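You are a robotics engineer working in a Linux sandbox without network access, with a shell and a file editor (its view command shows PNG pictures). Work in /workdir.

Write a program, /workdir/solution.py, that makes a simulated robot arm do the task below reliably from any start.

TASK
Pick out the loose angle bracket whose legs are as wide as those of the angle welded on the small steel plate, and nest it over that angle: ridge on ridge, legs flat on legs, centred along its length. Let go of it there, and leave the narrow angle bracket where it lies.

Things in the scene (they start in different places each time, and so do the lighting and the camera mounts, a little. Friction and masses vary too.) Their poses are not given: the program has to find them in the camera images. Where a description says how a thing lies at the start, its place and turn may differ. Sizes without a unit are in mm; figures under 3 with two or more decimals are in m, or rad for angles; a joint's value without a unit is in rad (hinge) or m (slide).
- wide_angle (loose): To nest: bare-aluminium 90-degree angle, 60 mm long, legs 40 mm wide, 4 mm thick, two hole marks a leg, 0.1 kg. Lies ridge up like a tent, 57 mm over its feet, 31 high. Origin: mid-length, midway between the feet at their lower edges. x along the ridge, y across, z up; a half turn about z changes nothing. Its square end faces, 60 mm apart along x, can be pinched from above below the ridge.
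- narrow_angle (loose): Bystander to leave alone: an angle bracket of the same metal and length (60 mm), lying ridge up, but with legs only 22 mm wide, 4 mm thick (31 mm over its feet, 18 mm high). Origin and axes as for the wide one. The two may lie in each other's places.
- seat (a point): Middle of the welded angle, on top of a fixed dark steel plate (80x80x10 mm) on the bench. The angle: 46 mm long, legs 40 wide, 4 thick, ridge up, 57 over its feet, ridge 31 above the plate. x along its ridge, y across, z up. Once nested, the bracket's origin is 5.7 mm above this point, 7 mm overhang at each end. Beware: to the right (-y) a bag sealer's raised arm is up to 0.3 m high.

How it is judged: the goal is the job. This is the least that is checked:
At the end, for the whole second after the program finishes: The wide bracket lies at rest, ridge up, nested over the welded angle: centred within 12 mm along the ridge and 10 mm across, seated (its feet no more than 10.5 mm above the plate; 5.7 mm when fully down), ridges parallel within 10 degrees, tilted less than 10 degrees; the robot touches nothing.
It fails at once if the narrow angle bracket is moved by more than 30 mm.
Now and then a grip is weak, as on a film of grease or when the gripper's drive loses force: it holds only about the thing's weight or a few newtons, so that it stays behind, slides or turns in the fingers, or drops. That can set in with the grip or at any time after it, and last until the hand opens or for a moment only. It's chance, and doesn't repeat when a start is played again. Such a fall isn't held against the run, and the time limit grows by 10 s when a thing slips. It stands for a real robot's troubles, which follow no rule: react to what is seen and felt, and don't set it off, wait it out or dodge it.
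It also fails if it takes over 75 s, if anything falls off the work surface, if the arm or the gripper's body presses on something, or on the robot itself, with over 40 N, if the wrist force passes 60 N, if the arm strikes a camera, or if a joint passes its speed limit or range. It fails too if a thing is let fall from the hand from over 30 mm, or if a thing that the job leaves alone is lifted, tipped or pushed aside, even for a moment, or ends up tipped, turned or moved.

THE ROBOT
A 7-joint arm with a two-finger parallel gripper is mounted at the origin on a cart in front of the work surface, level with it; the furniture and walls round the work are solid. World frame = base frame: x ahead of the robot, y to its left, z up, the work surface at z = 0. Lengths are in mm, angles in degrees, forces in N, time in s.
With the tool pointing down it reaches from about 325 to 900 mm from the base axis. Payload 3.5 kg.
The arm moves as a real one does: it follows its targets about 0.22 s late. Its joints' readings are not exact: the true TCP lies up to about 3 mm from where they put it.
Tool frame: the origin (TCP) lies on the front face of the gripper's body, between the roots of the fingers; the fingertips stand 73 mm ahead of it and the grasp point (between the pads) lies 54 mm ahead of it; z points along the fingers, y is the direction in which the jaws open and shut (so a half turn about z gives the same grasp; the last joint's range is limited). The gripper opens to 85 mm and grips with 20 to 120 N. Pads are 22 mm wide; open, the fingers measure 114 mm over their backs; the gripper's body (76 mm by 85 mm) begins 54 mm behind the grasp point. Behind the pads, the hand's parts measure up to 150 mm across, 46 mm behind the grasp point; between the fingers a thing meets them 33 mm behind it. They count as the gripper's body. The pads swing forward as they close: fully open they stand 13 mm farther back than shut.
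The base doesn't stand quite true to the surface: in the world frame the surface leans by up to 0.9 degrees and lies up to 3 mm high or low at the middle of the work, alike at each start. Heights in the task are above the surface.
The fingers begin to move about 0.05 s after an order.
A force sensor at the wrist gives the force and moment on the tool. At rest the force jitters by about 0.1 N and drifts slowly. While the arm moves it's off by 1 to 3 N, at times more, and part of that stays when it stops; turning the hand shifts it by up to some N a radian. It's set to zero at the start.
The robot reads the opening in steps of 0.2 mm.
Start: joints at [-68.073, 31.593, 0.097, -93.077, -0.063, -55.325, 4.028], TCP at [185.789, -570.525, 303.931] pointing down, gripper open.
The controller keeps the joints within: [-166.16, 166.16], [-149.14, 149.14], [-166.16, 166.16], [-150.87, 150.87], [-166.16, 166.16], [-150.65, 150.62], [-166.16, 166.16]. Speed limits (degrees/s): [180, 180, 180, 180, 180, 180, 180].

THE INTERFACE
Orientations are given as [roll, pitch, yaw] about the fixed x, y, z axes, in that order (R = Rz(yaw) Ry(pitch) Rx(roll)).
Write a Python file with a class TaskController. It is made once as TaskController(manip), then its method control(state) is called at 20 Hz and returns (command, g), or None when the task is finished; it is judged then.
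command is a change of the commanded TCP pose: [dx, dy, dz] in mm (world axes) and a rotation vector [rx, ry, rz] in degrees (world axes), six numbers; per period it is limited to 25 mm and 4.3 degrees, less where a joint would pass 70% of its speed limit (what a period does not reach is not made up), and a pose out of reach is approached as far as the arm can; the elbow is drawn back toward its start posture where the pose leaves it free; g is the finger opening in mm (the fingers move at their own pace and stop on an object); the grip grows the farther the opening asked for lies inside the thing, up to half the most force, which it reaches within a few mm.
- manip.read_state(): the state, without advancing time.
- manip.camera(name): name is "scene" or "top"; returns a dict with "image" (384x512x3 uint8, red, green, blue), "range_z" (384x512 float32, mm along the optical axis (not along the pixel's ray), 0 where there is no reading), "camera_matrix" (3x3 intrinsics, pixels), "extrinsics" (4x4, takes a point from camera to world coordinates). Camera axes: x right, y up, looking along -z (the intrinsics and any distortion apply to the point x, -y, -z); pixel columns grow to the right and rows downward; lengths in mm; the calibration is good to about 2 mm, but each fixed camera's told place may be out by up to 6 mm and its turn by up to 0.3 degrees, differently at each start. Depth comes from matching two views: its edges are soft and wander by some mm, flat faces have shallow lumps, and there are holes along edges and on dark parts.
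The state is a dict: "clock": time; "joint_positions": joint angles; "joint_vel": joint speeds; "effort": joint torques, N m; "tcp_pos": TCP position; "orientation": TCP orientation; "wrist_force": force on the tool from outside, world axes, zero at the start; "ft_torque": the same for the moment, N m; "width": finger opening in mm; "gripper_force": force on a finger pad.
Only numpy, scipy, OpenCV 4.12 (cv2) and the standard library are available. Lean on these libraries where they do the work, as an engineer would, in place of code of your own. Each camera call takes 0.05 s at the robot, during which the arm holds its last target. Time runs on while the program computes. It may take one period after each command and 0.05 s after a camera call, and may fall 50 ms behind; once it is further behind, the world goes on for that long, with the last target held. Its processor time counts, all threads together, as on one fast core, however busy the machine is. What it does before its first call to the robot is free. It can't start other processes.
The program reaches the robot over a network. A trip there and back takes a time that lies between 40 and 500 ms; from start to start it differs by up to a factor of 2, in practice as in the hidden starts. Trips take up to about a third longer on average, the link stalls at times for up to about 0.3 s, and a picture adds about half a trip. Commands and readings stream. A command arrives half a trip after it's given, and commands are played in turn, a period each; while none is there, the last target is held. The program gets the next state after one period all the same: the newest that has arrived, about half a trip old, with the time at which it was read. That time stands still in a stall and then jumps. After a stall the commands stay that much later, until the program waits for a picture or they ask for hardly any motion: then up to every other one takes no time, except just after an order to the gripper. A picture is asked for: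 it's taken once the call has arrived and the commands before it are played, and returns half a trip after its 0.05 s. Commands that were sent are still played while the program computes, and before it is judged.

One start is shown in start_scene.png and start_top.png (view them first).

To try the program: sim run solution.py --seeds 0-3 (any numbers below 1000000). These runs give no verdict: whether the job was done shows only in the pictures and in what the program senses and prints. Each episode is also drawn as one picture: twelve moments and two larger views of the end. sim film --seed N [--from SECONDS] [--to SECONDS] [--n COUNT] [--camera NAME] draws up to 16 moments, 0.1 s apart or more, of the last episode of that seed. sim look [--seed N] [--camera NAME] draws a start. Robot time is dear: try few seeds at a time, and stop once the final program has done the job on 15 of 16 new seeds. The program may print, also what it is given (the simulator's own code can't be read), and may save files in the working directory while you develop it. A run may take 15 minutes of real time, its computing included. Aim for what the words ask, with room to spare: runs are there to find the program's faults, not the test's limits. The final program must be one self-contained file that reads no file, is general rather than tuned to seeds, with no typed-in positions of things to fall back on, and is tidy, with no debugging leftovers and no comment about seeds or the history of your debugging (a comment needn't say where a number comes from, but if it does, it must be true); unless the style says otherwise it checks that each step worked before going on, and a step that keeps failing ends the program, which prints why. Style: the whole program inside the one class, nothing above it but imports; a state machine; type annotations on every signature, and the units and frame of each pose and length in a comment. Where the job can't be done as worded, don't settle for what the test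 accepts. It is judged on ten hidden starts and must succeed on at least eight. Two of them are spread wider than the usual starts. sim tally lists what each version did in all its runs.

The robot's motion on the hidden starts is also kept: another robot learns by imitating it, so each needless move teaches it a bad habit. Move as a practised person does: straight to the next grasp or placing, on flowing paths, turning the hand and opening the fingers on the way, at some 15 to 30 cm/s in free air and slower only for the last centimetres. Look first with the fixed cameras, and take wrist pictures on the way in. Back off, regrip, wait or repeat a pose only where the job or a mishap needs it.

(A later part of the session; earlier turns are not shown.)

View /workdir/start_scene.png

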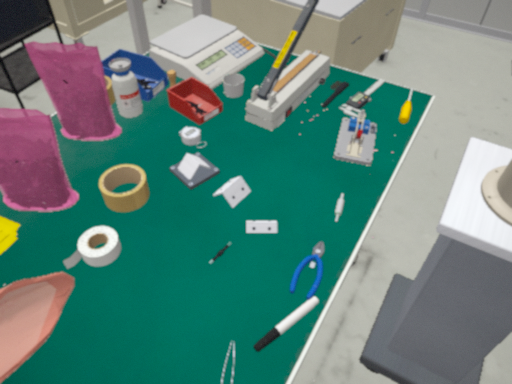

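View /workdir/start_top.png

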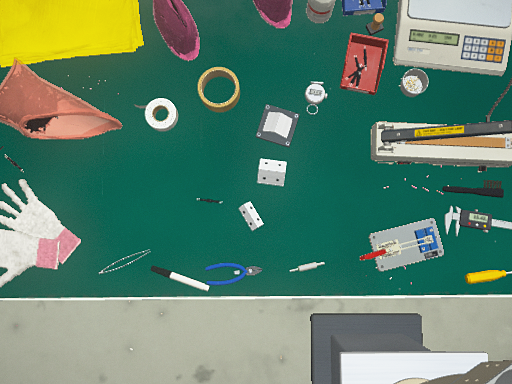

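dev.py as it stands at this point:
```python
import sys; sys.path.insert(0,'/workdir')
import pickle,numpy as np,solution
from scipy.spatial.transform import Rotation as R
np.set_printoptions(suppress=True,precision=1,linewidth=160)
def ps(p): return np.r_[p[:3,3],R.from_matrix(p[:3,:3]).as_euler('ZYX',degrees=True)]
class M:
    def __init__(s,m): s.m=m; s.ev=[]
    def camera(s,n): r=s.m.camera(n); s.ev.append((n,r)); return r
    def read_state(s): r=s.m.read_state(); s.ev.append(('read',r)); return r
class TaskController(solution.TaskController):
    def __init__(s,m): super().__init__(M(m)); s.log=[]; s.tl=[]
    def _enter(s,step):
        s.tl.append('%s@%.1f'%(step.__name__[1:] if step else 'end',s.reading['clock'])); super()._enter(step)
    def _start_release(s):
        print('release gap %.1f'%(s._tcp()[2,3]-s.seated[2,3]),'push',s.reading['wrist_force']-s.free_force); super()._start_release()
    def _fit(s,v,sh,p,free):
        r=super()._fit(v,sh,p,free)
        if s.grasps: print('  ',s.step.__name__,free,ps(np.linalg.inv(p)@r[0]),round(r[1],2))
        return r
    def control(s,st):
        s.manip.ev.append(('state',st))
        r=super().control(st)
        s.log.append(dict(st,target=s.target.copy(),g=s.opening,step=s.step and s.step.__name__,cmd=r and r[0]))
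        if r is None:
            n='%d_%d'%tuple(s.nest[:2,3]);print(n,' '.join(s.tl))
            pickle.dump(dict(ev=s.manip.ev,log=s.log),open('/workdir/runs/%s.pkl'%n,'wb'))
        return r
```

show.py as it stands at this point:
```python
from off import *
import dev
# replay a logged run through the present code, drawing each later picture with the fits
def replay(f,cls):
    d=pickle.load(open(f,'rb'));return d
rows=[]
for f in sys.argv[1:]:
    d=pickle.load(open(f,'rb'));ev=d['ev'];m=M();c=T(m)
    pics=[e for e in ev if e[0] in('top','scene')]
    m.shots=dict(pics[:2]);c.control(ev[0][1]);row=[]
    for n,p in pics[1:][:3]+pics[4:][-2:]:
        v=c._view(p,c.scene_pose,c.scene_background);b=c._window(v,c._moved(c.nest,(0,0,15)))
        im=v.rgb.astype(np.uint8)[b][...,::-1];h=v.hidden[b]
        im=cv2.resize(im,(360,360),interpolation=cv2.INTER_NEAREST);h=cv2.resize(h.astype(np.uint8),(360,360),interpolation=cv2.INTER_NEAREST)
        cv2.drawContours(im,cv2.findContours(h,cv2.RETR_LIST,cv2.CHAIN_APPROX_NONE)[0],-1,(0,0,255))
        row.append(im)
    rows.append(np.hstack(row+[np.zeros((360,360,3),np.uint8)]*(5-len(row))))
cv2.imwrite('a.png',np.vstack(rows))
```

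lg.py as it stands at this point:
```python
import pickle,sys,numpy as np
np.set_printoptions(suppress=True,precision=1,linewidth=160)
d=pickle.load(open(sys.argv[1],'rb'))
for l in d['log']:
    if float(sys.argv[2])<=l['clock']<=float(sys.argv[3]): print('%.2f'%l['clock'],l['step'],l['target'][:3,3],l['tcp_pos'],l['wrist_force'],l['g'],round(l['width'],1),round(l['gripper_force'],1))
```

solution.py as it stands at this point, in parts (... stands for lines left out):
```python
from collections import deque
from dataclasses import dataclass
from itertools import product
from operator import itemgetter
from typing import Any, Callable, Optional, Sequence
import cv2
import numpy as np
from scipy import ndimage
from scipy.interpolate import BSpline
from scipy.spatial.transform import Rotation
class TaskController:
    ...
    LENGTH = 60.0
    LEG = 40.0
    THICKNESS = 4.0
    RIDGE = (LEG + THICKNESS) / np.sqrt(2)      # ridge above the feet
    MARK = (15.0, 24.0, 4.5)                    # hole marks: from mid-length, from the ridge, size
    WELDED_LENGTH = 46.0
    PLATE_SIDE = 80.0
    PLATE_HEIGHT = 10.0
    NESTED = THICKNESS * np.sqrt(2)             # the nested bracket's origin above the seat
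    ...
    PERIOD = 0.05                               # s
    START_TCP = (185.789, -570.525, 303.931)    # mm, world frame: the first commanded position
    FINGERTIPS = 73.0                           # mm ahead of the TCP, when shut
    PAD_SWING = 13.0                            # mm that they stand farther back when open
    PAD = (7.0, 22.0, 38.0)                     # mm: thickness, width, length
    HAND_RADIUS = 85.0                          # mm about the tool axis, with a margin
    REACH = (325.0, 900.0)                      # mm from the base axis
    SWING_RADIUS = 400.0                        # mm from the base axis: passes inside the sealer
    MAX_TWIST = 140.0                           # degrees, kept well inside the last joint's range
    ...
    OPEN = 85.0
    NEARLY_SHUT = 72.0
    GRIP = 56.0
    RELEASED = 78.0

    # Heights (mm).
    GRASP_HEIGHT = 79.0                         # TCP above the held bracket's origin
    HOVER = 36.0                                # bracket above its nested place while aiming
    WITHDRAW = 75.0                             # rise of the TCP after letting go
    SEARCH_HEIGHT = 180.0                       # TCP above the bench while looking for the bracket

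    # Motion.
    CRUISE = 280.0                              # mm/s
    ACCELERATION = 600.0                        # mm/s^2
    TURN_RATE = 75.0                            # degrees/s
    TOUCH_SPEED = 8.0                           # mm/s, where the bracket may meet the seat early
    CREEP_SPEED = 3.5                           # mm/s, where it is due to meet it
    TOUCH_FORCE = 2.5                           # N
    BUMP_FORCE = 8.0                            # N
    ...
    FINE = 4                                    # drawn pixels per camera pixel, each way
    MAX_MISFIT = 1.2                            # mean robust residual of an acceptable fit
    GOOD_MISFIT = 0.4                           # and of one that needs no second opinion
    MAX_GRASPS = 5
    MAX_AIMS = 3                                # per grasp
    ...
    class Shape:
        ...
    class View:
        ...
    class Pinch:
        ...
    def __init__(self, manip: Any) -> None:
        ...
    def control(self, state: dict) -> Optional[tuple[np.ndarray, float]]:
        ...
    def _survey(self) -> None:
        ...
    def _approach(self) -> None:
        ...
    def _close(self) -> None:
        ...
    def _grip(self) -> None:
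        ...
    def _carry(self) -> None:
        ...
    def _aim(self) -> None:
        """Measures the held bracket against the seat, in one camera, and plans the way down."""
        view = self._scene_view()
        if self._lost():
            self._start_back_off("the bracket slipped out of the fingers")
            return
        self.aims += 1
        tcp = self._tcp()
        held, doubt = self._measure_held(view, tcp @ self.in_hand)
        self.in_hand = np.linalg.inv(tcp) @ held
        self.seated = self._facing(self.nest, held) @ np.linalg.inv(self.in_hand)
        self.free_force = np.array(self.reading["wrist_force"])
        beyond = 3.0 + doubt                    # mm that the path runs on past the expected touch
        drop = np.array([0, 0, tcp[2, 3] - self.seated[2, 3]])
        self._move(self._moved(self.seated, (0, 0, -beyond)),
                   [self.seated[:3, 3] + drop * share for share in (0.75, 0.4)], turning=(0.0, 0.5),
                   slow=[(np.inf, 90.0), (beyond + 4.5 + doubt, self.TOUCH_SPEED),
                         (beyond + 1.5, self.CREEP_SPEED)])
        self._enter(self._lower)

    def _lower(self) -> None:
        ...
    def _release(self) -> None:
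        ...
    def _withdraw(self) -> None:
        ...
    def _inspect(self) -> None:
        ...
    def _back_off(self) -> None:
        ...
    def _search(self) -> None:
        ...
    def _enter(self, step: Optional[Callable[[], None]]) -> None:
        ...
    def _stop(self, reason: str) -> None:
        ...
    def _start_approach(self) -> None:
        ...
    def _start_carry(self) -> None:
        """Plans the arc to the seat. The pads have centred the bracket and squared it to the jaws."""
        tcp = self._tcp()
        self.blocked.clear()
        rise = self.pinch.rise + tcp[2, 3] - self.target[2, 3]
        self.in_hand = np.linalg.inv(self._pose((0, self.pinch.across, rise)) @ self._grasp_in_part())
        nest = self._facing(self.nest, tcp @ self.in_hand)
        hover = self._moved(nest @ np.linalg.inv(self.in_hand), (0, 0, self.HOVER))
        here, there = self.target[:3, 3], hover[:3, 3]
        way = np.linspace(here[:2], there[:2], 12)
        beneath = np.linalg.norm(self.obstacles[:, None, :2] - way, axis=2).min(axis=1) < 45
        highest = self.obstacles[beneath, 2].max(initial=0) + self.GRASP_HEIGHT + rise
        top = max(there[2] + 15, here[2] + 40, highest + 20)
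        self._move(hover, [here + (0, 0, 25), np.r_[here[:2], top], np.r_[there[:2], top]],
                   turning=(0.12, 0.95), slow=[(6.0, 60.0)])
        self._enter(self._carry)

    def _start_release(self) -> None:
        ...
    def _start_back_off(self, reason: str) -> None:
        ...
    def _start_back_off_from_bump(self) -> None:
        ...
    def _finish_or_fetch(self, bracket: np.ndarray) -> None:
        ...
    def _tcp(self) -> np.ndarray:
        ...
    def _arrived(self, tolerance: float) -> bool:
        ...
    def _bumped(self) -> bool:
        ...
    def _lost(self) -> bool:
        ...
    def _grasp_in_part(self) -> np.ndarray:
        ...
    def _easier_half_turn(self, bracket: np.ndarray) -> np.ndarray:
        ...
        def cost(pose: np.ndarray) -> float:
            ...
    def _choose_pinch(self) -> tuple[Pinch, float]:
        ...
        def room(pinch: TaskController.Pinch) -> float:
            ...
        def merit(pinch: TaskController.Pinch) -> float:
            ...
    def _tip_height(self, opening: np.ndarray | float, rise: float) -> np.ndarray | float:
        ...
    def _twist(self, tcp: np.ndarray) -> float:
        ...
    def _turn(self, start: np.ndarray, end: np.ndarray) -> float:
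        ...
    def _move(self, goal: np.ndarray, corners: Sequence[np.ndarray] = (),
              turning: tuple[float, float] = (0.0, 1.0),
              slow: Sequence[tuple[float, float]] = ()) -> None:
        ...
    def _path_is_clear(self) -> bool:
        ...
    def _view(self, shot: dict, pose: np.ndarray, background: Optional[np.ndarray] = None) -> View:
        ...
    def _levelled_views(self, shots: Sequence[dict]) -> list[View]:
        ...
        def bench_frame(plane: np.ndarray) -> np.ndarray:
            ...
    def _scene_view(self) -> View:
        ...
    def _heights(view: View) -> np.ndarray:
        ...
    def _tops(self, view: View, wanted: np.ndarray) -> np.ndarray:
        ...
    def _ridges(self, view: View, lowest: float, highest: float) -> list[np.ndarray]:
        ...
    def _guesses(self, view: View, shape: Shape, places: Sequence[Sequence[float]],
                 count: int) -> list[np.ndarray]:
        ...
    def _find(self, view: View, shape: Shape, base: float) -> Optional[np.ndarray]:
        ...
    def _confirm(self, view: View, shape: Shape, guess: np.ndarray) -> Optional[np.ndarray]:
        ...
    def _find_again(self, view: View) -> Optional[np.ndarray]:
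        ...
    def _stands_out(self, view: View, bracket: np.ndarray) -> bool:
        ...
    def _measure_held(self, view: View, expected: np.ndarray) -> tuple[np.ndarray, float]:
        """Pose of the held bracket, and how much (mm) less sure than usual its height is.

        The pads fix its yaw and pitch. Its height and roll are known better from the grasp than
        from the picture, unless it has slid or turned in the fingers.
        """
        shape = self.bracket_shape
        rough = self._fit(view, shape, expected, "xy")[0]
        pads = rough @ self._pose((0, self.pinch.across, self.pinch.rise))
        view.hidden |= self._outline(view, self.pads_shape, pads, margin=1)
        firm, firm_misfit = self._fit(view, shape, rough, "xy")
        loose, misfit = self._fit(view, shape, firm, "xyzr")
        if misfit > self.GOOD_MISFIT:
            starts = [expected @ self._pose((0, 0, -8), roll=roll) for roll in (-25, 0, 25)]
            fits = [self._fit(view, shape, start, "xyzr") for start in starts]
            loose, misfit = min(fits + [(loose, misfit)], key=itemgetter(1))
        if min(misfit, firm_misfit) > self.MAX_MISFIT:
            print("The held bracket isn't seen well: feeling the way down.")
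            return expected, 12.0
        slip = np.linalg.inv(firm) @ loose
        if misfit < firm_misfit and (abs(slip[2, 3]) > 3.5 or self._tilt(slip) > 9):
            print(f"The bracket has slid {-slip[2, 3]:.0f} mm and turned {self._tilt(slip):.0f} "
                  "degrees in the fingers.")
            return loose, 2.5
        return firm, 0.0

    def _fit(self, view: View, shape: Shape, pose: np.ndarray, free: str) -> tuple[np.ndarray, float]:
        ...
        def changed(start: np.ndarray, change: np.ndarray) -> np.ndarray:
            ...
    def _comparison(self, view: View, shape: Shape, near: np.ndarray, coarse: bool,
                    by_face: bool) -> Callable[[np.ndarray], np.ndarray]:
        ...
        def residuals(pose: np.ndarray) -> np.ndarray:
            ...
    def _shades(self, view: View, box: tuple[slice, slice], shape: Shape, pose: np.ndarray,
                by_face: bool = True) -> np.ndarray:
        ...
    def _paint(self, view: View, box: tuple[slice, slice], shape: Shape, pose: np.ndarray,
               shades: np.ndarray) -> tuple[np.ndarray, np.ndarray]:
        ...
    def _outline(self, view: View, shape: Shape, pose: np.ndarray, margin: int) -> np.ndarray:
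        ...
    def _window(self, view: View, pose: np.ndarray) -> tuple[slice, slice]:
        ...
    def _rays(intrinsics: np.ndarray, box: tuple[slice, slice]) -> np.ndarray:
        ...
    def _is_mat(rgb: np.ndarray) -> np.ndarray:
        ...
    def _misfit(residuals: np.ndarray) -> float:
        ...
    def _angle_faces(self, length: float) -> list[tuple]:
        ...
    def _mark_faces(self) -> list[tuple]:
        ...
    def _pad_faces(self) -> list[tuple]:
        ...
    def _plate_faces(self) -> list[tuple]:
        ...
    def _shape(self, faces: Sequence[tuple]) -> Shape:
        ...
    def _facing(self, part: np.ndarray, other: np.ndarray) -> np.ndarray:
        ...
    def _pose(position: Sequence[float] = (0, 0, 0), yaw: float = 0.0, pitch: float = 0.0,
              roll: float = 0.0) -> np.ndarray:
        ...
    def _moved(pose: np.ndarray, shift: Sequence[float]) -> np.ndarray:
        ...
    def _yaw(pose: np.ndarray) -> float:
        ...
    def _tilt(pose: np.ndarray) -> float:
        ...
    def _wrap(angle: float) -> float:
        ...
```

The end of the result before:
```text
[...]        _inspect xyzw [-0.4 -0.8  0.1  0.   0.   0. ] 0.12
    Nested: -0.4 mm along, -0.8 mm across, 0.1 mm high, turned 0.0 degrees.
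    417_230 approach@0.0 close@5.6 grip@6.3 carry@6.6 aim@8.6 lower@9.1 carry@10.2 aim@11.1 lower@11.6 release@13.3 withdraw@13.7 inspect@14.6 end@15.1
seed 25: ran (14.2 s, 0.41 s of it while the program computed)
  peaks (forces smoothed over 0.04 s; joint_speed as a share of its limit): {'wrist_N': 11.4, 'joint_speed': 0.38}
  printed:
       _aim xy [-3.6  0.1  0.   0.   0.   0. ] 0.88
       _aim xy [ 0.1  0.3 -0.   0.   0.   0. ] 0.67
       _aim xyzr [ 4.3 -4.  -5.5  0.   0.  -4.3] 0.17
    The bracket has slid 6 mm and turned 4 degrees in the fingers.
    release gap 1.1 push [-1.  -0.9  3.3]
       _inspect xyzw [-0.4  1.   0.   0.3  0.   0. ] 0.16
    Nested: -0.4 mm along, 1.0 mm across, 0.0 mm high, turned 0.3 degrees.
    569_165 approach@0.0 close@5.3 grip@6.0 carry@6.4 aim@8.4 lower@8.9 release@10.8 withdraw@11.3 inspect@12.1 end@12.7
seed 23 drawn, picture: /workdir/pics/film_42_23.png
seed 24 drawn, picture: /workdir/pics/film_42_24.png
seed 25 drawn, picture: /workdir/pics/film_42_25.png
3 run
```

```bash
cd /workdir; python3 - <<'E'
exec(open('ed.py').read())
between("        loose, misfit = self._fit(view, shape, firm,","    def _fit(",'''        slid, slid_misfit = self._fit(view, shape, firm, "xyz")
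        starts = [slid]
        if slid_misfit > self.GOOD_MISFIT:
            starts += [expected @ self._pose((0, 0, -8), roll=roll) for roll in (-25, 0, 25)]
        turned, turned_misfit = min((self._fit(view, shape, start, "xyzr") for start in starts),
                                    key=itemgetter(1))
        if min(firm_misfit, slid_misfit, turned_misfit) > self.MAX_MISFIT:
            print("The held bracket isn't seen well: feeling the way down.")
            return expected, 12.0
        roll = self._tilt(np.linalg.inv(firm) @ turned)
        if turned_misfit < slid_misfit and (roll > 9 or slid_misfit > self.GOOD_MISFIT):
            print(f"The bracket has shifted and turned {roll:.0f} degrees in the fingers.")
            return turned, 2.5
        if slid_misfit < firm_misfit and abs(firm[2, 3] - slid[2, 3]) > 2:
            print(f"The bracket sits {firm[2, 3] - slid[2, 3]:.0f} mm lower in the fingers than expected.")
            return slid, 1.5
        return firm, 0.0

''')
rep("""            print(f"The bracket sits {firm[2, 3] - slid[2, 3]:.0f} mm lower in the fingers than expected.")""","""            print(f"The bracket sits {firm[2, 3] - slid[2, 3]:.0f} mm low in the fingers.")""")
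save()
E
OMP_NUM_THREADS=1 python3 held.py | grep -v '_inspect\|_search' | cut -c1-150; OMP_NUM_THREADS=1 python3 held.py 1 | grep '^      ' | tr -d '[]' | awk '{z=($5<0?-$5:$5); y=($4<0?-$4:$4); n++; if(z>3||y>4){b++; print}} END{print b"/"n}'
```

```text
runs/410_211.pkl
The bracket sits 8 mm low in the fingers.
  held [ 0.89  0.07 -8.49 -0.    0.    0.  ] loose [ 6.   -5.98 -8.49 -0.    0.    0.  ] [1.16, 1.02, 0.19, 0.17] 0.08s
runs/417_230.pkl
The bracket sits 4 mm low in the fingers.
  held [-2.33 -1.12 -3.72  0.    0.   -0.  ] loose [-1.36  3.39 -3.72  0.    0.   -0.  ] [0.52, 0.42, 0.16, 0.12] 0.08s
The bracket sits 5 mm low in the fingers.
  held [-1.84 -0.15 -5.23  0.    0.    0.  ] loose [-1.92  4.79 -5.23  0.    0.    0.  ] [0.7, 0.56, 0.16, 0.13] 0.06s
runs/419_205.pkl
The bracket has shifted and turned 0 degrees in the fingers.
  held [ -3.67  -0.8  -36.12   0.     0.     0.34] loose [ 1.48 -4.92 -4.91  0.    0.   -0.  ] [2.22, 2.36, 2.35, 2.34, 0.14, 0.18, 0.31] 0.20s
runs/424_218.pkl
  held [ 0.9   0.39 -0.    0.    0.    0.  ] loose [ 0.5  -0.25 -0.41  0.    0.    0.  ] [0.4, 0.17, 0.18, 0.16] 0.08s
runs/442_290.pkl
  held [ 4.29 -3.69 -0.    0.    0.   -0.  ] loose [ 0.37 -0.46 -1.12  0.    0.   -0.  ] [0.54, 0.32, 0.31, 0.16] 0.07s
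runs/458_196.pkl
The bracket has shifted and turned 3 degrees in the fingers.
  held [ -6.86  -0.44 -35.71   0.     0.     2.55] loose [-11.48   8.87 -13.57  -0.     0.     0.  ] [2.22, 2.13, 2.05, 0.19, 0.39, 0.24, 0.2] 0.20s
The bracket sits 10 mm low in the fingers.
  held [-4.46 -0.81 -9.64 -0.    0.    0.  ] loose [-7.61  5.2  -9.64 -0.    0.    0.  ] [1.19, 1.02, 0.22, 0.13] 0.09s
runs/458_271.pkl
  held [-4.11  2.08 -0.    0.    0.    0.  ] loose [ 0.02  0.07 -0.08  0.    0.    0.  ] [0.42, 0.24, 0.24, 0.22] 0.08s
runs/484_220.pkl
The bracket sits 35 mm low in the fingers.
  held [  2.54  -1.92 -35.14   0.     0.     0.  ] loose [ 30.88 -21.72 -35.14   0.     0.     0.  ] [3.66, 2.29, 0.27, 0.23] 0.09s
runs/486_138.pkl
The bracket sits 6 mm low in the fingers.
  held [ 1.4  -1.25 -6.23 -0.    0.   -0.  ] loose [ 5.61 -3.77 -6.23 -0.    0.   -0.  ] [0.83, 0.61, 0.14, 0.14] 0.07s
runs/504_244.pkl
  held [ 0.94 -6.77  0.    0.    0.   -0.  ] loose [-0.07  0.3   0.21  0.    0.   -0.  ] [0.45, 0.33, 0.32, 0.31] 0.07s
runs/508_271.pkl
The bracket sits 11 mm low in the fingers.
  held [  3.6   -0.76 -10.82  -0.     0.     0.  ] loose [  9.91  -4.37 -10.82  -0.     0.     0.  ] [1.3, 1.08, 0.19, 0.17] 0.09s
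runs/513_121.pkl
  held [ 2.96  1.42  0.   -0.    0.    0.  ] loose [-0.26  0.06 -0.2  -0.    0.    0.  ] [0.26, 0.11, 0.11, 0.09] 0.06s
runs/513_171.pkl
  held [-4.23 -2.32  0.    0.    0.    0.  ] loose [-0.15  0.93 -0.88  0.    0.    0.  ] [0.37, 0.17, 0.15, 0.15] 0.06s
runs/515_168.pkl
The bracket has shifted and turned 0 degrees in the fingers.
  held [  5.14   0.17 -36.14  -0.     0.    -0.44] loose [-14.47  33.41 -31.24  -0.     0.     0.  ] [2.27, 2.33, 0.88, 0.09, 0.71, 0.26, 0.1] 0.17s
runs/525_178.pkl
  held [-4.43 -0.11 -0.    0.    0.    0.  ] loose [-0.02 -0.16  0.26  0.    0.    0.  ] [0.51, 0.23, 0.23, 0.22] 0.06s
runs/528_220.pkl
  held [ 3.46  1.23  0.    0.    0.   -0.  ] loose [ 0.72 -0.35 -1.16  0.    0.   -0.  ] [0.35, 0.17, 0.16, 0.15] 0.07s
runs/539_135.pkl
  held [-0.57 -1.7   0.   -0.    0.   -0.  ] loose [-0.77  1.   -1.26 -0.    0.   -0.  ] [0.33, 0.15, 0.12, 0.12] 0.05s
runs/546_137.pkl
  held [-2.93  1.21  0.   -0.    0.    0.  ] loose [ 0.78 -0.6  -1.2  -0.    0.    0.  ] [0.28, 0.09, 0.09, 0.09] 0.06s
runs/567_211.pkl
The bracket sits 2 mm low in the fingers.
  held [ 0.81 -3.58 -2.22 -0.    0.   -0.  ] loose [ 2.41 -0.92 -2.22 -0.    0.   -0.  ] [0.36, 0.19, 0.13, 0.13] 0.08s
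runs/569_165.pkl
The bracket sits 5 mm low in the fingers.
  held [ 0.17 -3.55 -5.43  0.    0.    0.  ] loose [ 3.78 -3.96 -5.43  0.    0.    0.  ] [0.91, 0.68, 0.24, 0.15] 0.07s
runs/574_154.pkl
  held [-0.34  0.02  0.   -0.    0.   -0.  ] loose [ 1.06 -0.77 -1.29 -0.    0.   -0.  ] [0.29, 0.16, 0.13, 0.11] 0.07s
runs/595_172.pkl
The bracket has shifted and turned 5 degrees in the fingers.
  held [  0.75   1.2  -32.29   0.     0.    -5.45] loose [ 31.23 -18.25 -30.82   0.     0.    -0.  ] [1.89, 1.8, 0.5, 0.26, 0.26, 0.24, 0.23] 0.19s
runs/599_239.pkl
  held [ 5.31 -3.64 -0.   -0.    0.    0.  ] loose [ 0.06 -0.25 -0.04 -0.    0.    0.  ] [0.35, 0.23, 0.23, 0.14] 0.06s
runs/610_179.pkl
  held [-2.82 -3.92  0.   -0.    0.   -0.  ] loose [-0.58  0.39 -0.78 -0.    0.   -0.  ] [0.3, 0.2, 0.2, 0.13] 0.05s
runs/612_185.pkl
The bracket sits 3 mm low in the fingers.
  held [-0.34  1.65 -2.95  0.    0.   -0.  ] loose [-2.68  1.45 -2.95  0.    0.   -0.  ] [0.41, 0.26, 0.16, 0.13] 0.06s
runs/616_205.pkl
  held [-3.41  0.37  0.   -0.    0.   -0.  ] loose [ 0.05 -0.23  0.21 -0.    0.   -0.  ] [0.32, 0.21, 0.21, 0.2] 0.05s
       0 -12   0.36  -2.39  -3.61   0.     0.   -12.   1.5
       0 -12  -0.03  -1.76  -3.49   0.     0.   -12.   1.5
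2/196
```

```bash
cd /workdir; sim run solution.py --seeds 100-107
```

```text
seed 100: ran (13.31 s, 0.32 s of it while the program computed)
  peaks (forces smoothed over 0.04 s; joint_speed as a share of its limit): {'wrist_N': 8.11, 'joint_speed': 0.31}
  printed:
    Nested: -5.1 mm along, 0.4 mm across, -0.8 mm high, turned -2.2 degrees.
seed 101: ran (15.59 s, 0.32 s of it while the program computed)
  peaks (forces smoothed over 0.04 s; joint_speed as a share of its limit): {'wrist_N': 22.58, 'joint_speed': 0.37}
  printed:
    Nested: 0.3 mm along, -0.3 mm across, 0.4 mm high, turned 1.3 degrees.
seed 102: ran (13.42 s, 0.22 s of it while the program computed)
  peaks (forces smoothed over 0.04 s; joint_speed as a share of its limit): {'wrist_N': 17.22, 'joint_speed': 0.39}
  printed:
    Nested: -1.9 mm along, 1.3 mm across, 0.2 mm high, turned 0.2 degrees.
seed 103: ran (13.86 s, 0.32 s of it while the program computed)
  peaks (forces smoothed over 0.04 s; joint_speed as a share of its limit): {'wrist_N': 19.44, 'joint_speed': 0.26}
  printed:
    Nested: 0.4 mm along, 0.1 mm across, 0.9 mm high, turned 0.4 degrees.
seed 104: ran (14.73 s, 0.28 s of it while the program computed)
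  peaks (forces smoothed over 0.04 s; joint_speed as a share of its limit): {'wrist_N': 18.49, 'joint_speed': 0.38}
  printed:
    Nested: -1.4 mm along, 0.6 mm across, -0.1 mm high, turned -0.4 degrees.
seed 105: ran (14.58 s, 0.32 s of it while the program computed)
  peaks (forces smoothed over 0.04 s; joint_speed as a share of its limit): {'wrist_N': 20.2, 'joint_speed': 0.3}
  printed:
    Nested: -0.7 mm along, -0.5 mm across, 0.2 mm high, turned 0.9 degrees.
seed 106: ran (14.99 s, 0.28 s of it while the program computed)
  peaks (forces smoothed over 0.04 s; joint_speed as a share of its limit): {'wrist_N': 8.9, 'joint_speed': 0.22}
  printed:
    Nested: 1.3 mm along, 0.3 mm across, 0.7 mm high, turned 1.7 degrees.
seed 107: ran (16.25 s, 0.33 s of it while the program computed)
  peaks (forces smoothed over 0.04 s; joint_speed as a share of its limit): {'wrist_N': 8.23, 'joint_speed': 0.41}
  printed:
    Nested: -0.2 mm along, 0.3 mm across, 1.1 mm high, turned 0.5 degrees.
seed 100 drawn, picture: /workdir/pics/film_50_100.png
seed 101 drawn, picture: /workdir/pics/film_50_101.png
seed 102 drawn, picture: /workdir/pics/film_50_102.png
seed 103 drawn, picture: /workdir/pics/film_50_103.png
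seed 104 drawn, picture: /workdir/pics/film_50_104.png
seed 105 drawn, picture: /workdir/pics/film_50_105.png
seed 106 drawn, picture: /workdir/pics/film_50_106.png
seed 107 drawn, picture: /workdir/pics/film_50_107.png
8 run
```

```bash
cd /workdir; sim film --seed 100 --from 7.5 --to 12.5 --n 16 --camera scene
```

View /workdir/pics/film_50_100.png

```text
picture: /workdir/pics/part_0_100.png
```

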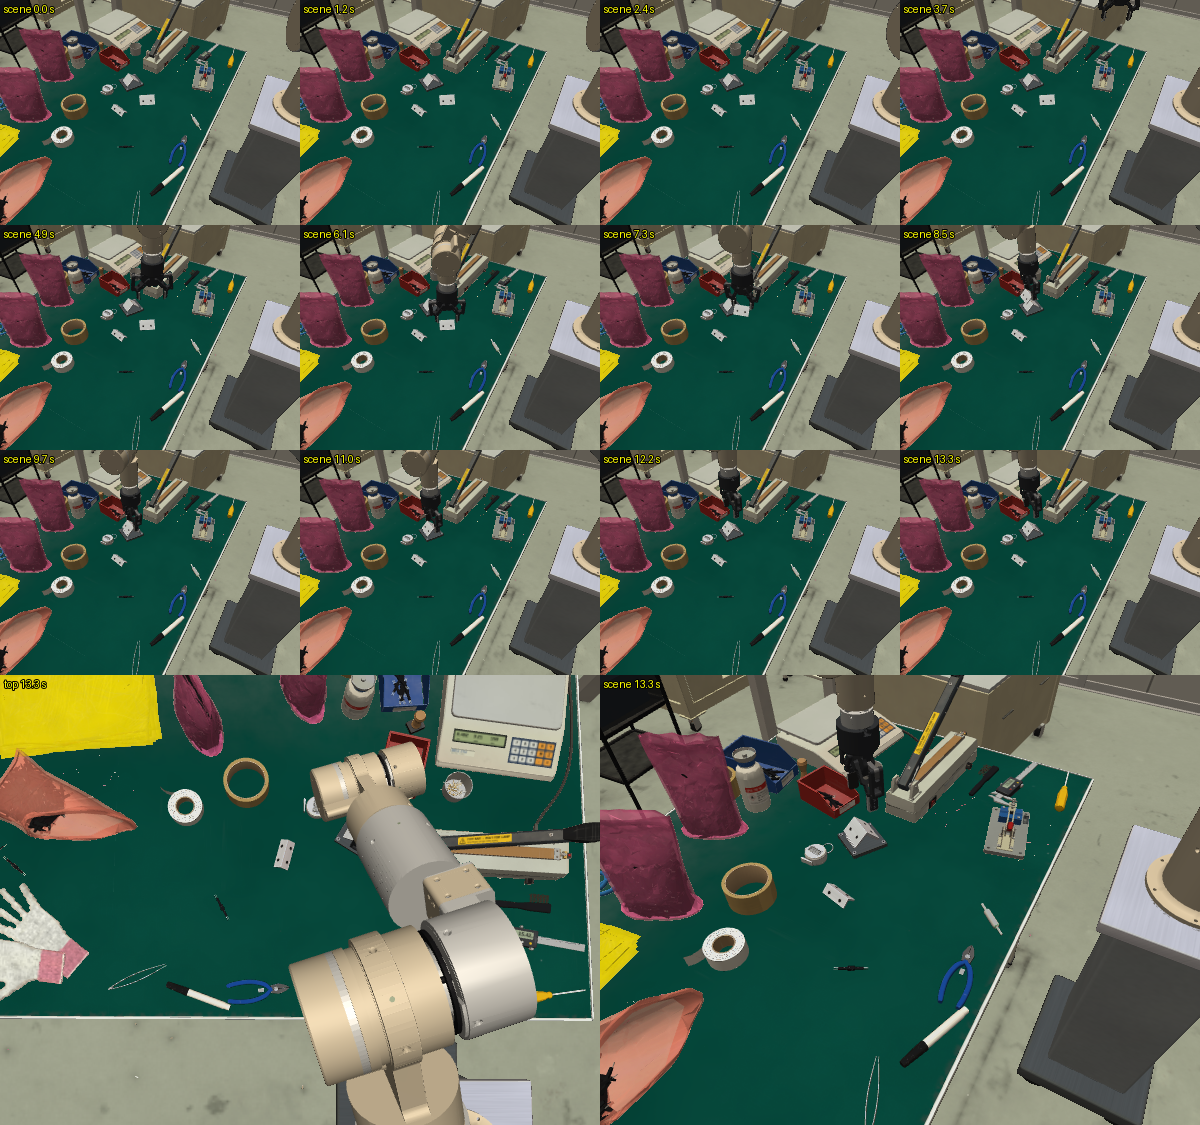

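```bash
cd /workdir; sim run dev.py --seeds 100; f=$(ls -t runs/*.pkl | head -1); python3 show.py $f; python3 lg.py $f 7.6 11.2 | awk 'NR%2'
```

View /workdir/a.png

```text
seed 100: ran (13.41 s, 0.42 s of it while the program computed)
  peaks (forces smoothed over 0.04 s; joint_speed as a share of its limit): {'wrist_N': 8.3, 'joint_speed': 0.31}
  printed:
       _aim xy [-4.8 -4.   0.  -0.   0.  -0. ] 0.15
       _aim xy [ 0.1 -0.1  0.  -0.   0.  -0. ] 0.09
       _aim xyz [-0.6  0.1 -0.5 -0.   0.  -0. ] 0.1
       _aim xyzr [ 0.3  0.4  1.  -0.   0.   2.7] 0.08
    release gap 1.8 push [0.7 1.9 2.6]
       _inspect xyzw [-3.5 -0.5  0.5 -2.3  0.   0. ] 0.26
    Nested: -3.5 mm along, -0.5 mm across, 0.5 mm high, turned -2.3 degrees.
    649_176 approach@0.0 close@5.3 grip@6.0 carry@6.3 aim@8.2 lower@8.7 release@10.2 withdraw@10.6 inspect@11.4 end@11.9
seed 100 drawn, picture: /workdir/pics/film_51_100.png
1 run
7.62 _carry [648.7 176.8 133.7] [591.9 205.2 142.4] [ 0.2 -2.8 -1.2] 56.0 58.0 64.1
7.72 _carry [649.4 176.4 131. ] [600.9 201.3 143.4] [-1.   0.2 -1.7] 56.0 58.0 64.1
7.83 _carry [649.4 176.4 131. ] [613.9 195.2 143.8] [-1.7 -0.8 -0.3] 56.0 58.0 64.1
7.93 _carry [649.4 176.4 131. ] [627.8 188.  142.2] [-1.9  0.2 -0. ] 56.0 58.0 64.1
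8.03 _carry [649.4 176.4 131. ] [637.7 182.3 139.3] [-2.1  0.6 -0.6] 56.0 58.0 64.1
8.13 _carry [649.4 176.4 131. ] [643.5 178.1 135.9] [-2.4 -0.1 -0.6] 56.0 58.0 64.1
8.23 _lower [648.9 176.3 130.3] [645.6 177.  133. ] [-1.7  0.4 -0.6] 56.0 58.0 64.1
8.88 _lower [646.3 175.8 125. ] [648.3 175.8 131.2] [-2.4  0.6 -0.7] 56.0 58.0 64.1
8.97 _lower [644.2 175.4 116.3] [648.3 175.8 131.2] [-2.1  0.6 -0.8] 56.0 58.0 64.1
9.08 _lower [643.4 175.3 107.3] [648.3 175.8 131.1] [-2.2  0.7 -0.7] 56.0 58.0 64.1
9.18 _lower [643.2 175.3 100.6] [648.3 175.9 131. ] [-2.2  0.8 -0.6] 56.0 58.0 64.1
9.26 _lower [643.2 175.3  99. ] [647.9 175.7 130. ] [-1.9  0.9 -0.3] 56.0 58.0 64.1
9.38 _lower [643.2 175.3  98.2] [646.  175.5 125.2] [-2.3  0.8 -0.5] 56.0 58.0 64.1
9.48 _lower [643.2 175.3  97.4] [644.1 175.1 117.3] [-2.1  0.2  0.1] 56.0 58.0 64.1
9.57 _lower [643.2 175.3  96.6] [643.  174.9 109.6] [-0.9  0.3 -1.4] 56.0 58.0 64.1
9.68 _lower [643.2 175.3  96.2] [642.3 174.7 103.3] [-2.2 -0.1 -1.7] 56.0 58.0 64.1
9.78 _lower [643.2 175.3  95.8] [642.4 174.6 100.4] [-2.3  0.9 -1.1] 56.0 58.0 64.1
9.88 _lower [643.2 175.3  95.5] [642.7 174.7  99.4] [-2.1  0.5 -0.7] 56.0 58.0 64.1
9.98 _lower [643.2 175.3  95.1] [642.7 174.8  98.4] [-2.5  0.9 -0.5] 56.0 58.0 64.1
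10.08 _lower [643.2 175.3  94.8] [642.9 175.   97.6] [-2.1  1.5  0.8] 56.0 58.0 64.2
10.18 _release [643.2 175.3  94.6] [643.3 175.4  96.9] [-1.4  2.6  2.1] 78.0 58.0 64.3
10.28 _release [643.2 175.3  94.6] [643.5 175.7  96.4] [-0.5  3.6  3.7] 78.0 58.0 64.5
10.38 _release [643.2 175.3  94.6] [643.5 175.8  96.3] [-0.3  4.2  5.5] 78.0 58.0 64.6
10.48 _release [643.2 175.3  94.6] [643.6 175.9  96.1] [-0.3  4.4  7.1] 78.0 58.0 64.7
10.57 _withdraw [643.2 175.3  95.3] [641.8 174.5  94.8] [-3.1 -0.4 -0.2] 78.0 66.2 0.0
10.68 _withdraw [643.2 175.3 100.6] [641.4 173.5  94.2] [-2.4  0.4 -0.1] 78.0 77.9 0.0
10.78 _withdraw [643.2 175.3 111.3] [641.9 174.3  94.3] [-2.2  0.4  0.1] 78.0 77.9 0.0
10.88 _withdraw [643.2 175.3 127.3] [642.2 174.5  94.5] [-2.2  0.6  0.2] 78.0 77.9 0.0
10.97 _withdraw [643.2 175.3 145.6] [642.2 174.6  94.7] [-2.2  0.7  0.1] 78.0 77.9 0.0
11.08 _withdraw [643.2 175.3 158.9] [642.4 174.7  95.9] [-2.2  0.7 -0. ] 78.0 77.9 0.0
11.18 _withdraw [643.2 175.3 166.9] [642.  174.6 100.1] [-2.7  0.4 -1.2] 78.0 77.9 0.0
```

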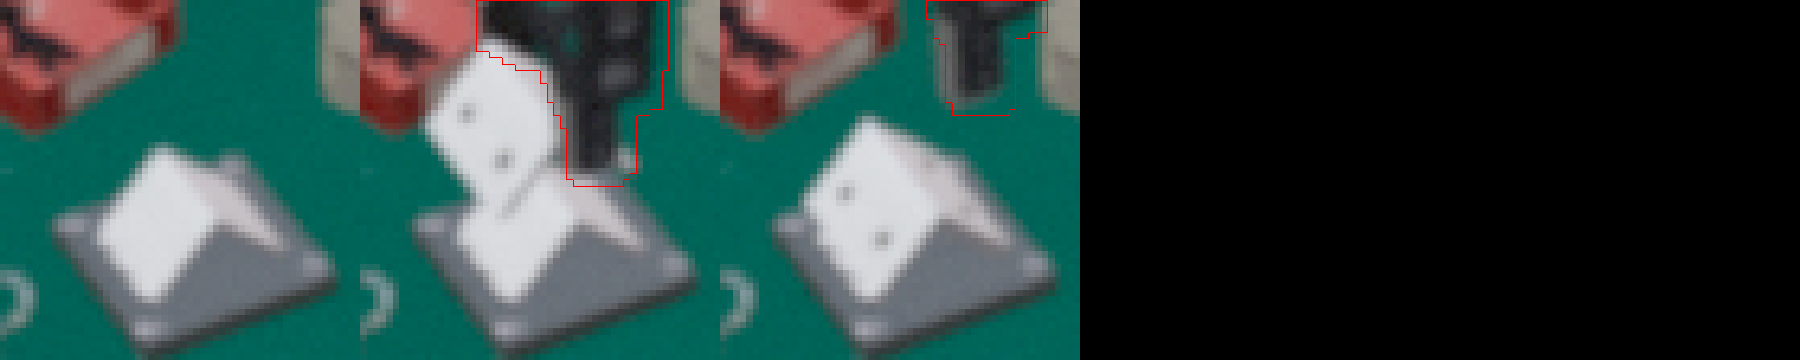

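```bash
cd /workdir; python3 - <<'E'
exec(open('ed.py').read())
rep("    HOVER = 36.0 ","    SAG = 1.0                                   # that the bracket settles in the hand once lifted\n    HOVER = 36.0 ")
rep("rise = self.pinch.rise + tcp[2, 3] - self.target[2, 3]","rise = self.pinch.rise + self.SAG + tcp[2, 3] - self.target[2, 3]")
rep("(beyond + 4.5 + doubt, self.TOUCH_SPEED)","(beyond + 4.0 + doubt, self.TOUCH_SPEED)")
rep("(beyond + 1.5, self.CREEP_SPEED)","(beyond + 1.0, self.CREEP_SPEED)")
rep("""f"The bracket sits {firm[2, 3] - slid[2, 3]:.0f} mm low in the fingers.\"""","""f"The bracket is {slid[2, 3] - firm[2, 3]:+.0f} mm off its height in the fingers.\"""")
save()
E
sim run solution.py --seeds 200-207
```

```text
seed 200: ran (13.94 s, 0.32 s of it while the program computed)
  peaks (forces smoothed over 0.04 s; joint_speed as a share of its limit): {'wrist_N': 14.6, 'joint_speed': 0.19}
  printed:
    Nested: -1.0 mm along, 1.2 mm across, -1.2 mm high, turned 0.0 degrees.
seed 201: ran (15.52 s, 0.29 s of it while the program computed)
  peaks (forces smoothed over 0.04 s; joint_speed as a share of its limit): {'wrist_N': 14.6, 'joint_speed': 0.23}
  printed:
    Nested: -0.1 mm along, -1.2 mm across, -0.6 mm high, turned 0.5 degrees.
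seed 202: ran (13.51 s, 0.33 s of it while the program computed)
  peaks (forces smoothed over 0.04 s; joint_speed as a share of its limit): {'wrist_N': 15.89, 'joint_speed': 0.19}
  printed:
    The bracket is +2 mm off its height in the fingers.
    Nested: 0.2 mm along, -0.5 mm across, 0.6 mm high, turned 1.0 degrees.
seed 203: ran (15.3 s, 0.33 s of it while the program computed)
  peaks (forces smoothed over 0.04 s; joint_speed as a share of its limit): {'wrist_N': 14.45, 'joint_speed': 0.4}
  printed:
    Nested: -1.2 mm along, 0.9 mm across, -0.6 mm high, turned -0.1 degrees.
seed 204: ran (13.89 s, 0.26 s of it while the program computed)
  peaks (forces smoothed over 0.04 s; joint_speed as a share of its limit): {'wrist_N': 12.65, 'joint_speed': 0.26}
  printed:
    Nested: -0.6 mm along, 2.3 mm across, -0.6 mm high, turned 1.7 degrees.
seed 205: ran (14.97 s, 0.36 s of it while the program computed)
  peaks (forces smoothed over 0.04 s; joint_speed as a share of its limit): {'wrist_N': 15.84, 'joint_speed': 0.4}
  printed:
    Nested: -1.1 mm along, 0.3 mm across, 0.6 mm high, turned 2.5 degrees.
seed 206: ran (14.67 s, 0.31 s of it while the program computed)
  peaks (forces smoothed over 0.04 s; joint_speed as a share of its limit): {'wrist_N': 15.41, 'joint_speed': 0.41}
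  printed:
    Nested: -0.8 mm along, 1.1 mm across, -0.5 mm high, turned -0.0 degrees.
seed 207: ran (14.22 s, 0.32 s of it while the program computed)
  peaks (forces smoothed over 0.04 s; joint_speed as a share of its limit): {'wrist_N': 20.03, 'joint_speed': 0.31}
  printed:
    The bracket is +2 mm off its height in the fingers.
    Nested: 0.4 mm along, -0.7 mm across, 0.0 mm high, turned 0.8 degrees.
seed 200 drawn, picture: /workdir/pics/film_59_200.png
seed 201 drawn, picture: /workdir/pics/film_59_201.png
seed 202 drawn, picture: /workdir/pics/film_59_202.png
seed 203 drawn, picture: /workdir/pics/film_59_203.png
seed 204 drawn, picture: /workdir/pics/film_59_204.png
seed 205 drawn, picture: /workdir/pics/film_59_205.png
seed 206 drawn, picture: /workdir/pics/film_59_206.png
seed 207 drawn, picture: /workdir/pics/film_59_207.png
8 run
```

```bash
cd /workdir; sim run solution.py --seeds 208-215 | grep -v drawn; python3 - <<'E'
import cv2,glob,numpy as np
T=[]
for s in range(200,216):
    im=cv2.imread(sorted(glob.glob('pics/film_*_%d.png'%s))[-1])
    a=cv2.resize(im[35:175,70:230],(240,210),interpolation=cv2.INTER_CUBIC);b=cv2.resize(im[745:1025,740:1060],(480,420),interpolation=cv2.INTER_CUBIC)
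    b[300:,:137]=cv2.resize(a,(137,120));cv2.putText(b,str(s),(420,410),0,.7,(255,255,255),2);T.append(b)
cv2.imwrite('a.png',np.vstack([np.hstack(T[i:i+4]) for i in range(0,16,4)]))
E
sim tally
```

View /workdir/a.png

```text
seed 208: ran (13.66 s, 0.33 s of it while the program computed)
  peaks (forces smoothed over 0.04 s; joint_speed as a share of its limit): {'wrist_N': 8.11, 'joint_speed': 0.3}
  printed:
    Nested: -1.2 mm along, -1.0 mm across, 0.1 mm high, turned 0.8 degrees.
seed 209: ran (14.42 s, 0.34 s of it while the program computed)
  peaks (forces smoothed over 0.04 s; joint_speed as a share of its limit): {'wrist_N': 14.36, 'joint_speed': 0.28}
  printed:
    Nested: -0.3 mm along, 0.2 mm across, -0.7 mm high, turned -0.8 degrees.
seed 210: ran (15.42 s, 0.29 s of it while the program computed)
  peaks (forces smoothed over 0.04 s; joint_speed as a share of its limit): {'wrist_N': 9.7, 'joint_speed': 0.24}
  printed:
    Nested: -1.0 mm along, -1.4 mm across, -0.6 mm high, turned 0.6 degrees.
seed 211: ran (15.14 s, 0.31 s of it while the program computed)
  peaks (forces smoothed over 0.04 s; joint_speed as a share of its limit): {'wrist_N': 12.64, 'joint_speed': 0.35}
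  printed:
    Nested: -0.8 mm along, 0.6 mm across, 0.9 mm high, turned 0.0 degrees.
seed 212: ran (14.7 s, 0.38 s of it while the program computed)
  peaks (forces smoothed over 0.04 s; joint_speed as a share of its limit): {'wrist_N': 8.96, 'joint_speed': 0.24}
  printed:
    Nested: 0.4 mm along, -0.9 mm across, -0.5 mm high, turned 0.1 degrees.
seed 213: ran (14.92 s, 0.31 s of it while the program computed)
  peaks (forces smoothed over 0.04 s; joint_speed as a share of its limit): {'wrist_N': 9.27, 'joint_speed': 0.42}
  printed:
    Nested: -0.4 mm along, -1.1 mm across, -0.3 mm high, turned -0.2 degrees.
seed 214: ran (15.22 s, 0.3 s of it while the program computed)
  peaks (forces smoothed over 0.04 s; joint_speed as a share of its limit): {'wrist_N': 24.02, 'joint_speed': 0.3}
  printed:
    The bracket is +2 mm off its height in the fingers.
    Nested: 0.3 mm along, -0.7 mm across, 0.0 mm high, turned -0.5 degrees.
seed 215: ran (13.88 s, 0.29 s of it while the program computed)
  peaks (forces smoothed over 0.04 s; joint_speed as a share of its limit): {'wrist_N': 7.21, 'joint_speed': 0.3}
  printed:
    Nested: -0.9 mm along, 0.2 mm across, 1.1 mm high, turned 0.5 degrees.
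8 run
version 1, probe.py: 4 runs, on seeds 0-3; peak wrist force 0 N, highest fall 0 mm, largest shift of a thing to be left alone 0 mm
version 2, ex1.py: 3 runs, on seeds 0-2; peak wrist force 60 N, highest fall 0 mm, largest shift of a thing to be left alone 0 mm
version 3, ex1.py: 2 runs, on seeds 0-1; peak wrist force 26 N, highest fall 3 mm, largest shift of a thing to be left alone 26 mm
version 4, ex2.py: 2 runs, on seeds 0-1; peak wrist force 37 N, highest fall 0 mm, largest shift of a thing to be left alone 0 mm
version 5, dev.py: 13 runs, on seeds 0-11,100; peak wrist force 28 N, highest fall 0 mm, largest shift of a thing to be left alone 0 mm
version 6, drop.py: 8 runs, on seeds 12-17; peak wrist force 61 N, highest fall 44 mm, largest shift of a thing to be left alone 40 mm
version 7, drop2.py: 5 runs, on seeds 18-22; peak wrist force 17 N, highest fall 22 mm, largest shift of a thing to be left alone 0 mm
version 8, slide.py: 3 runs, on seeds 23-25; peak wrist force 15 N, highest fall 45 mm, largest shift of a thing to be left alone 0 mm
version 9, slide.py: 3 runs, on seeds 23-25; peak wrist force 36 N, highest fall 0 mm, largest shift of a thing to be left alone 0 mm
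version 10, solution.py: 8 runs, on seeds 100-107; peak wrist force 23 N, highest fall 0 mm, largest shift of a thing to be left alone 0 mm
version 11, solution.py as it stands: 16 runs, on seeds 200-215; peak wrist force 24 N, highest fall 0 mm, largest shift of a thing to be left alone 0 mm
```

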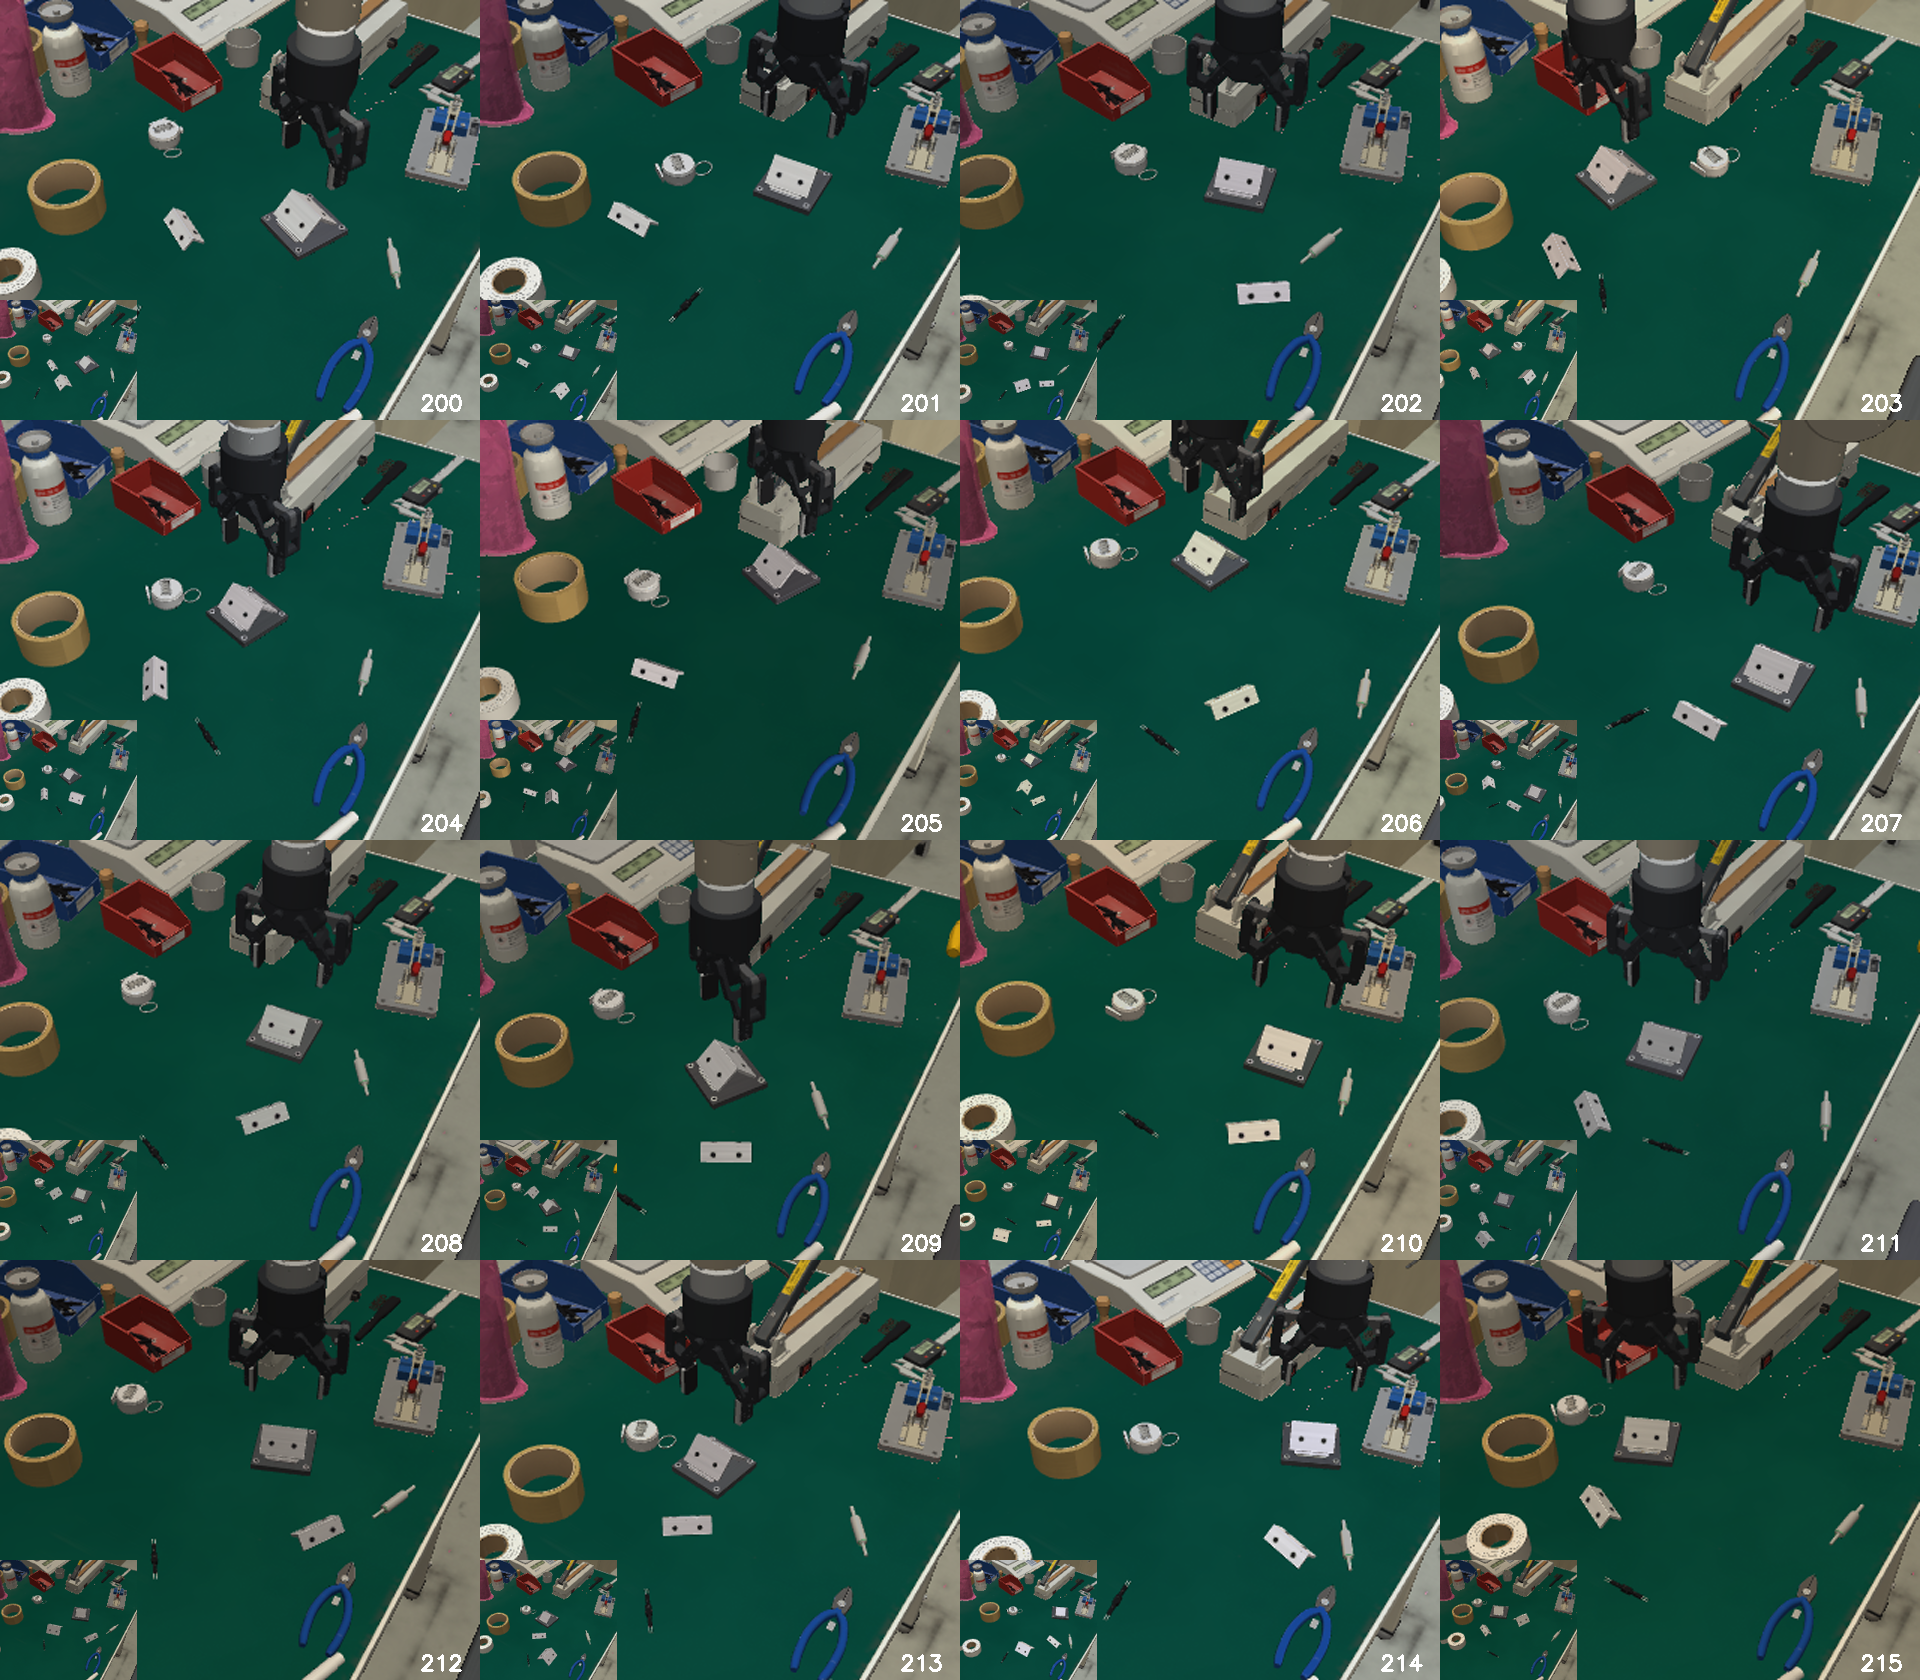

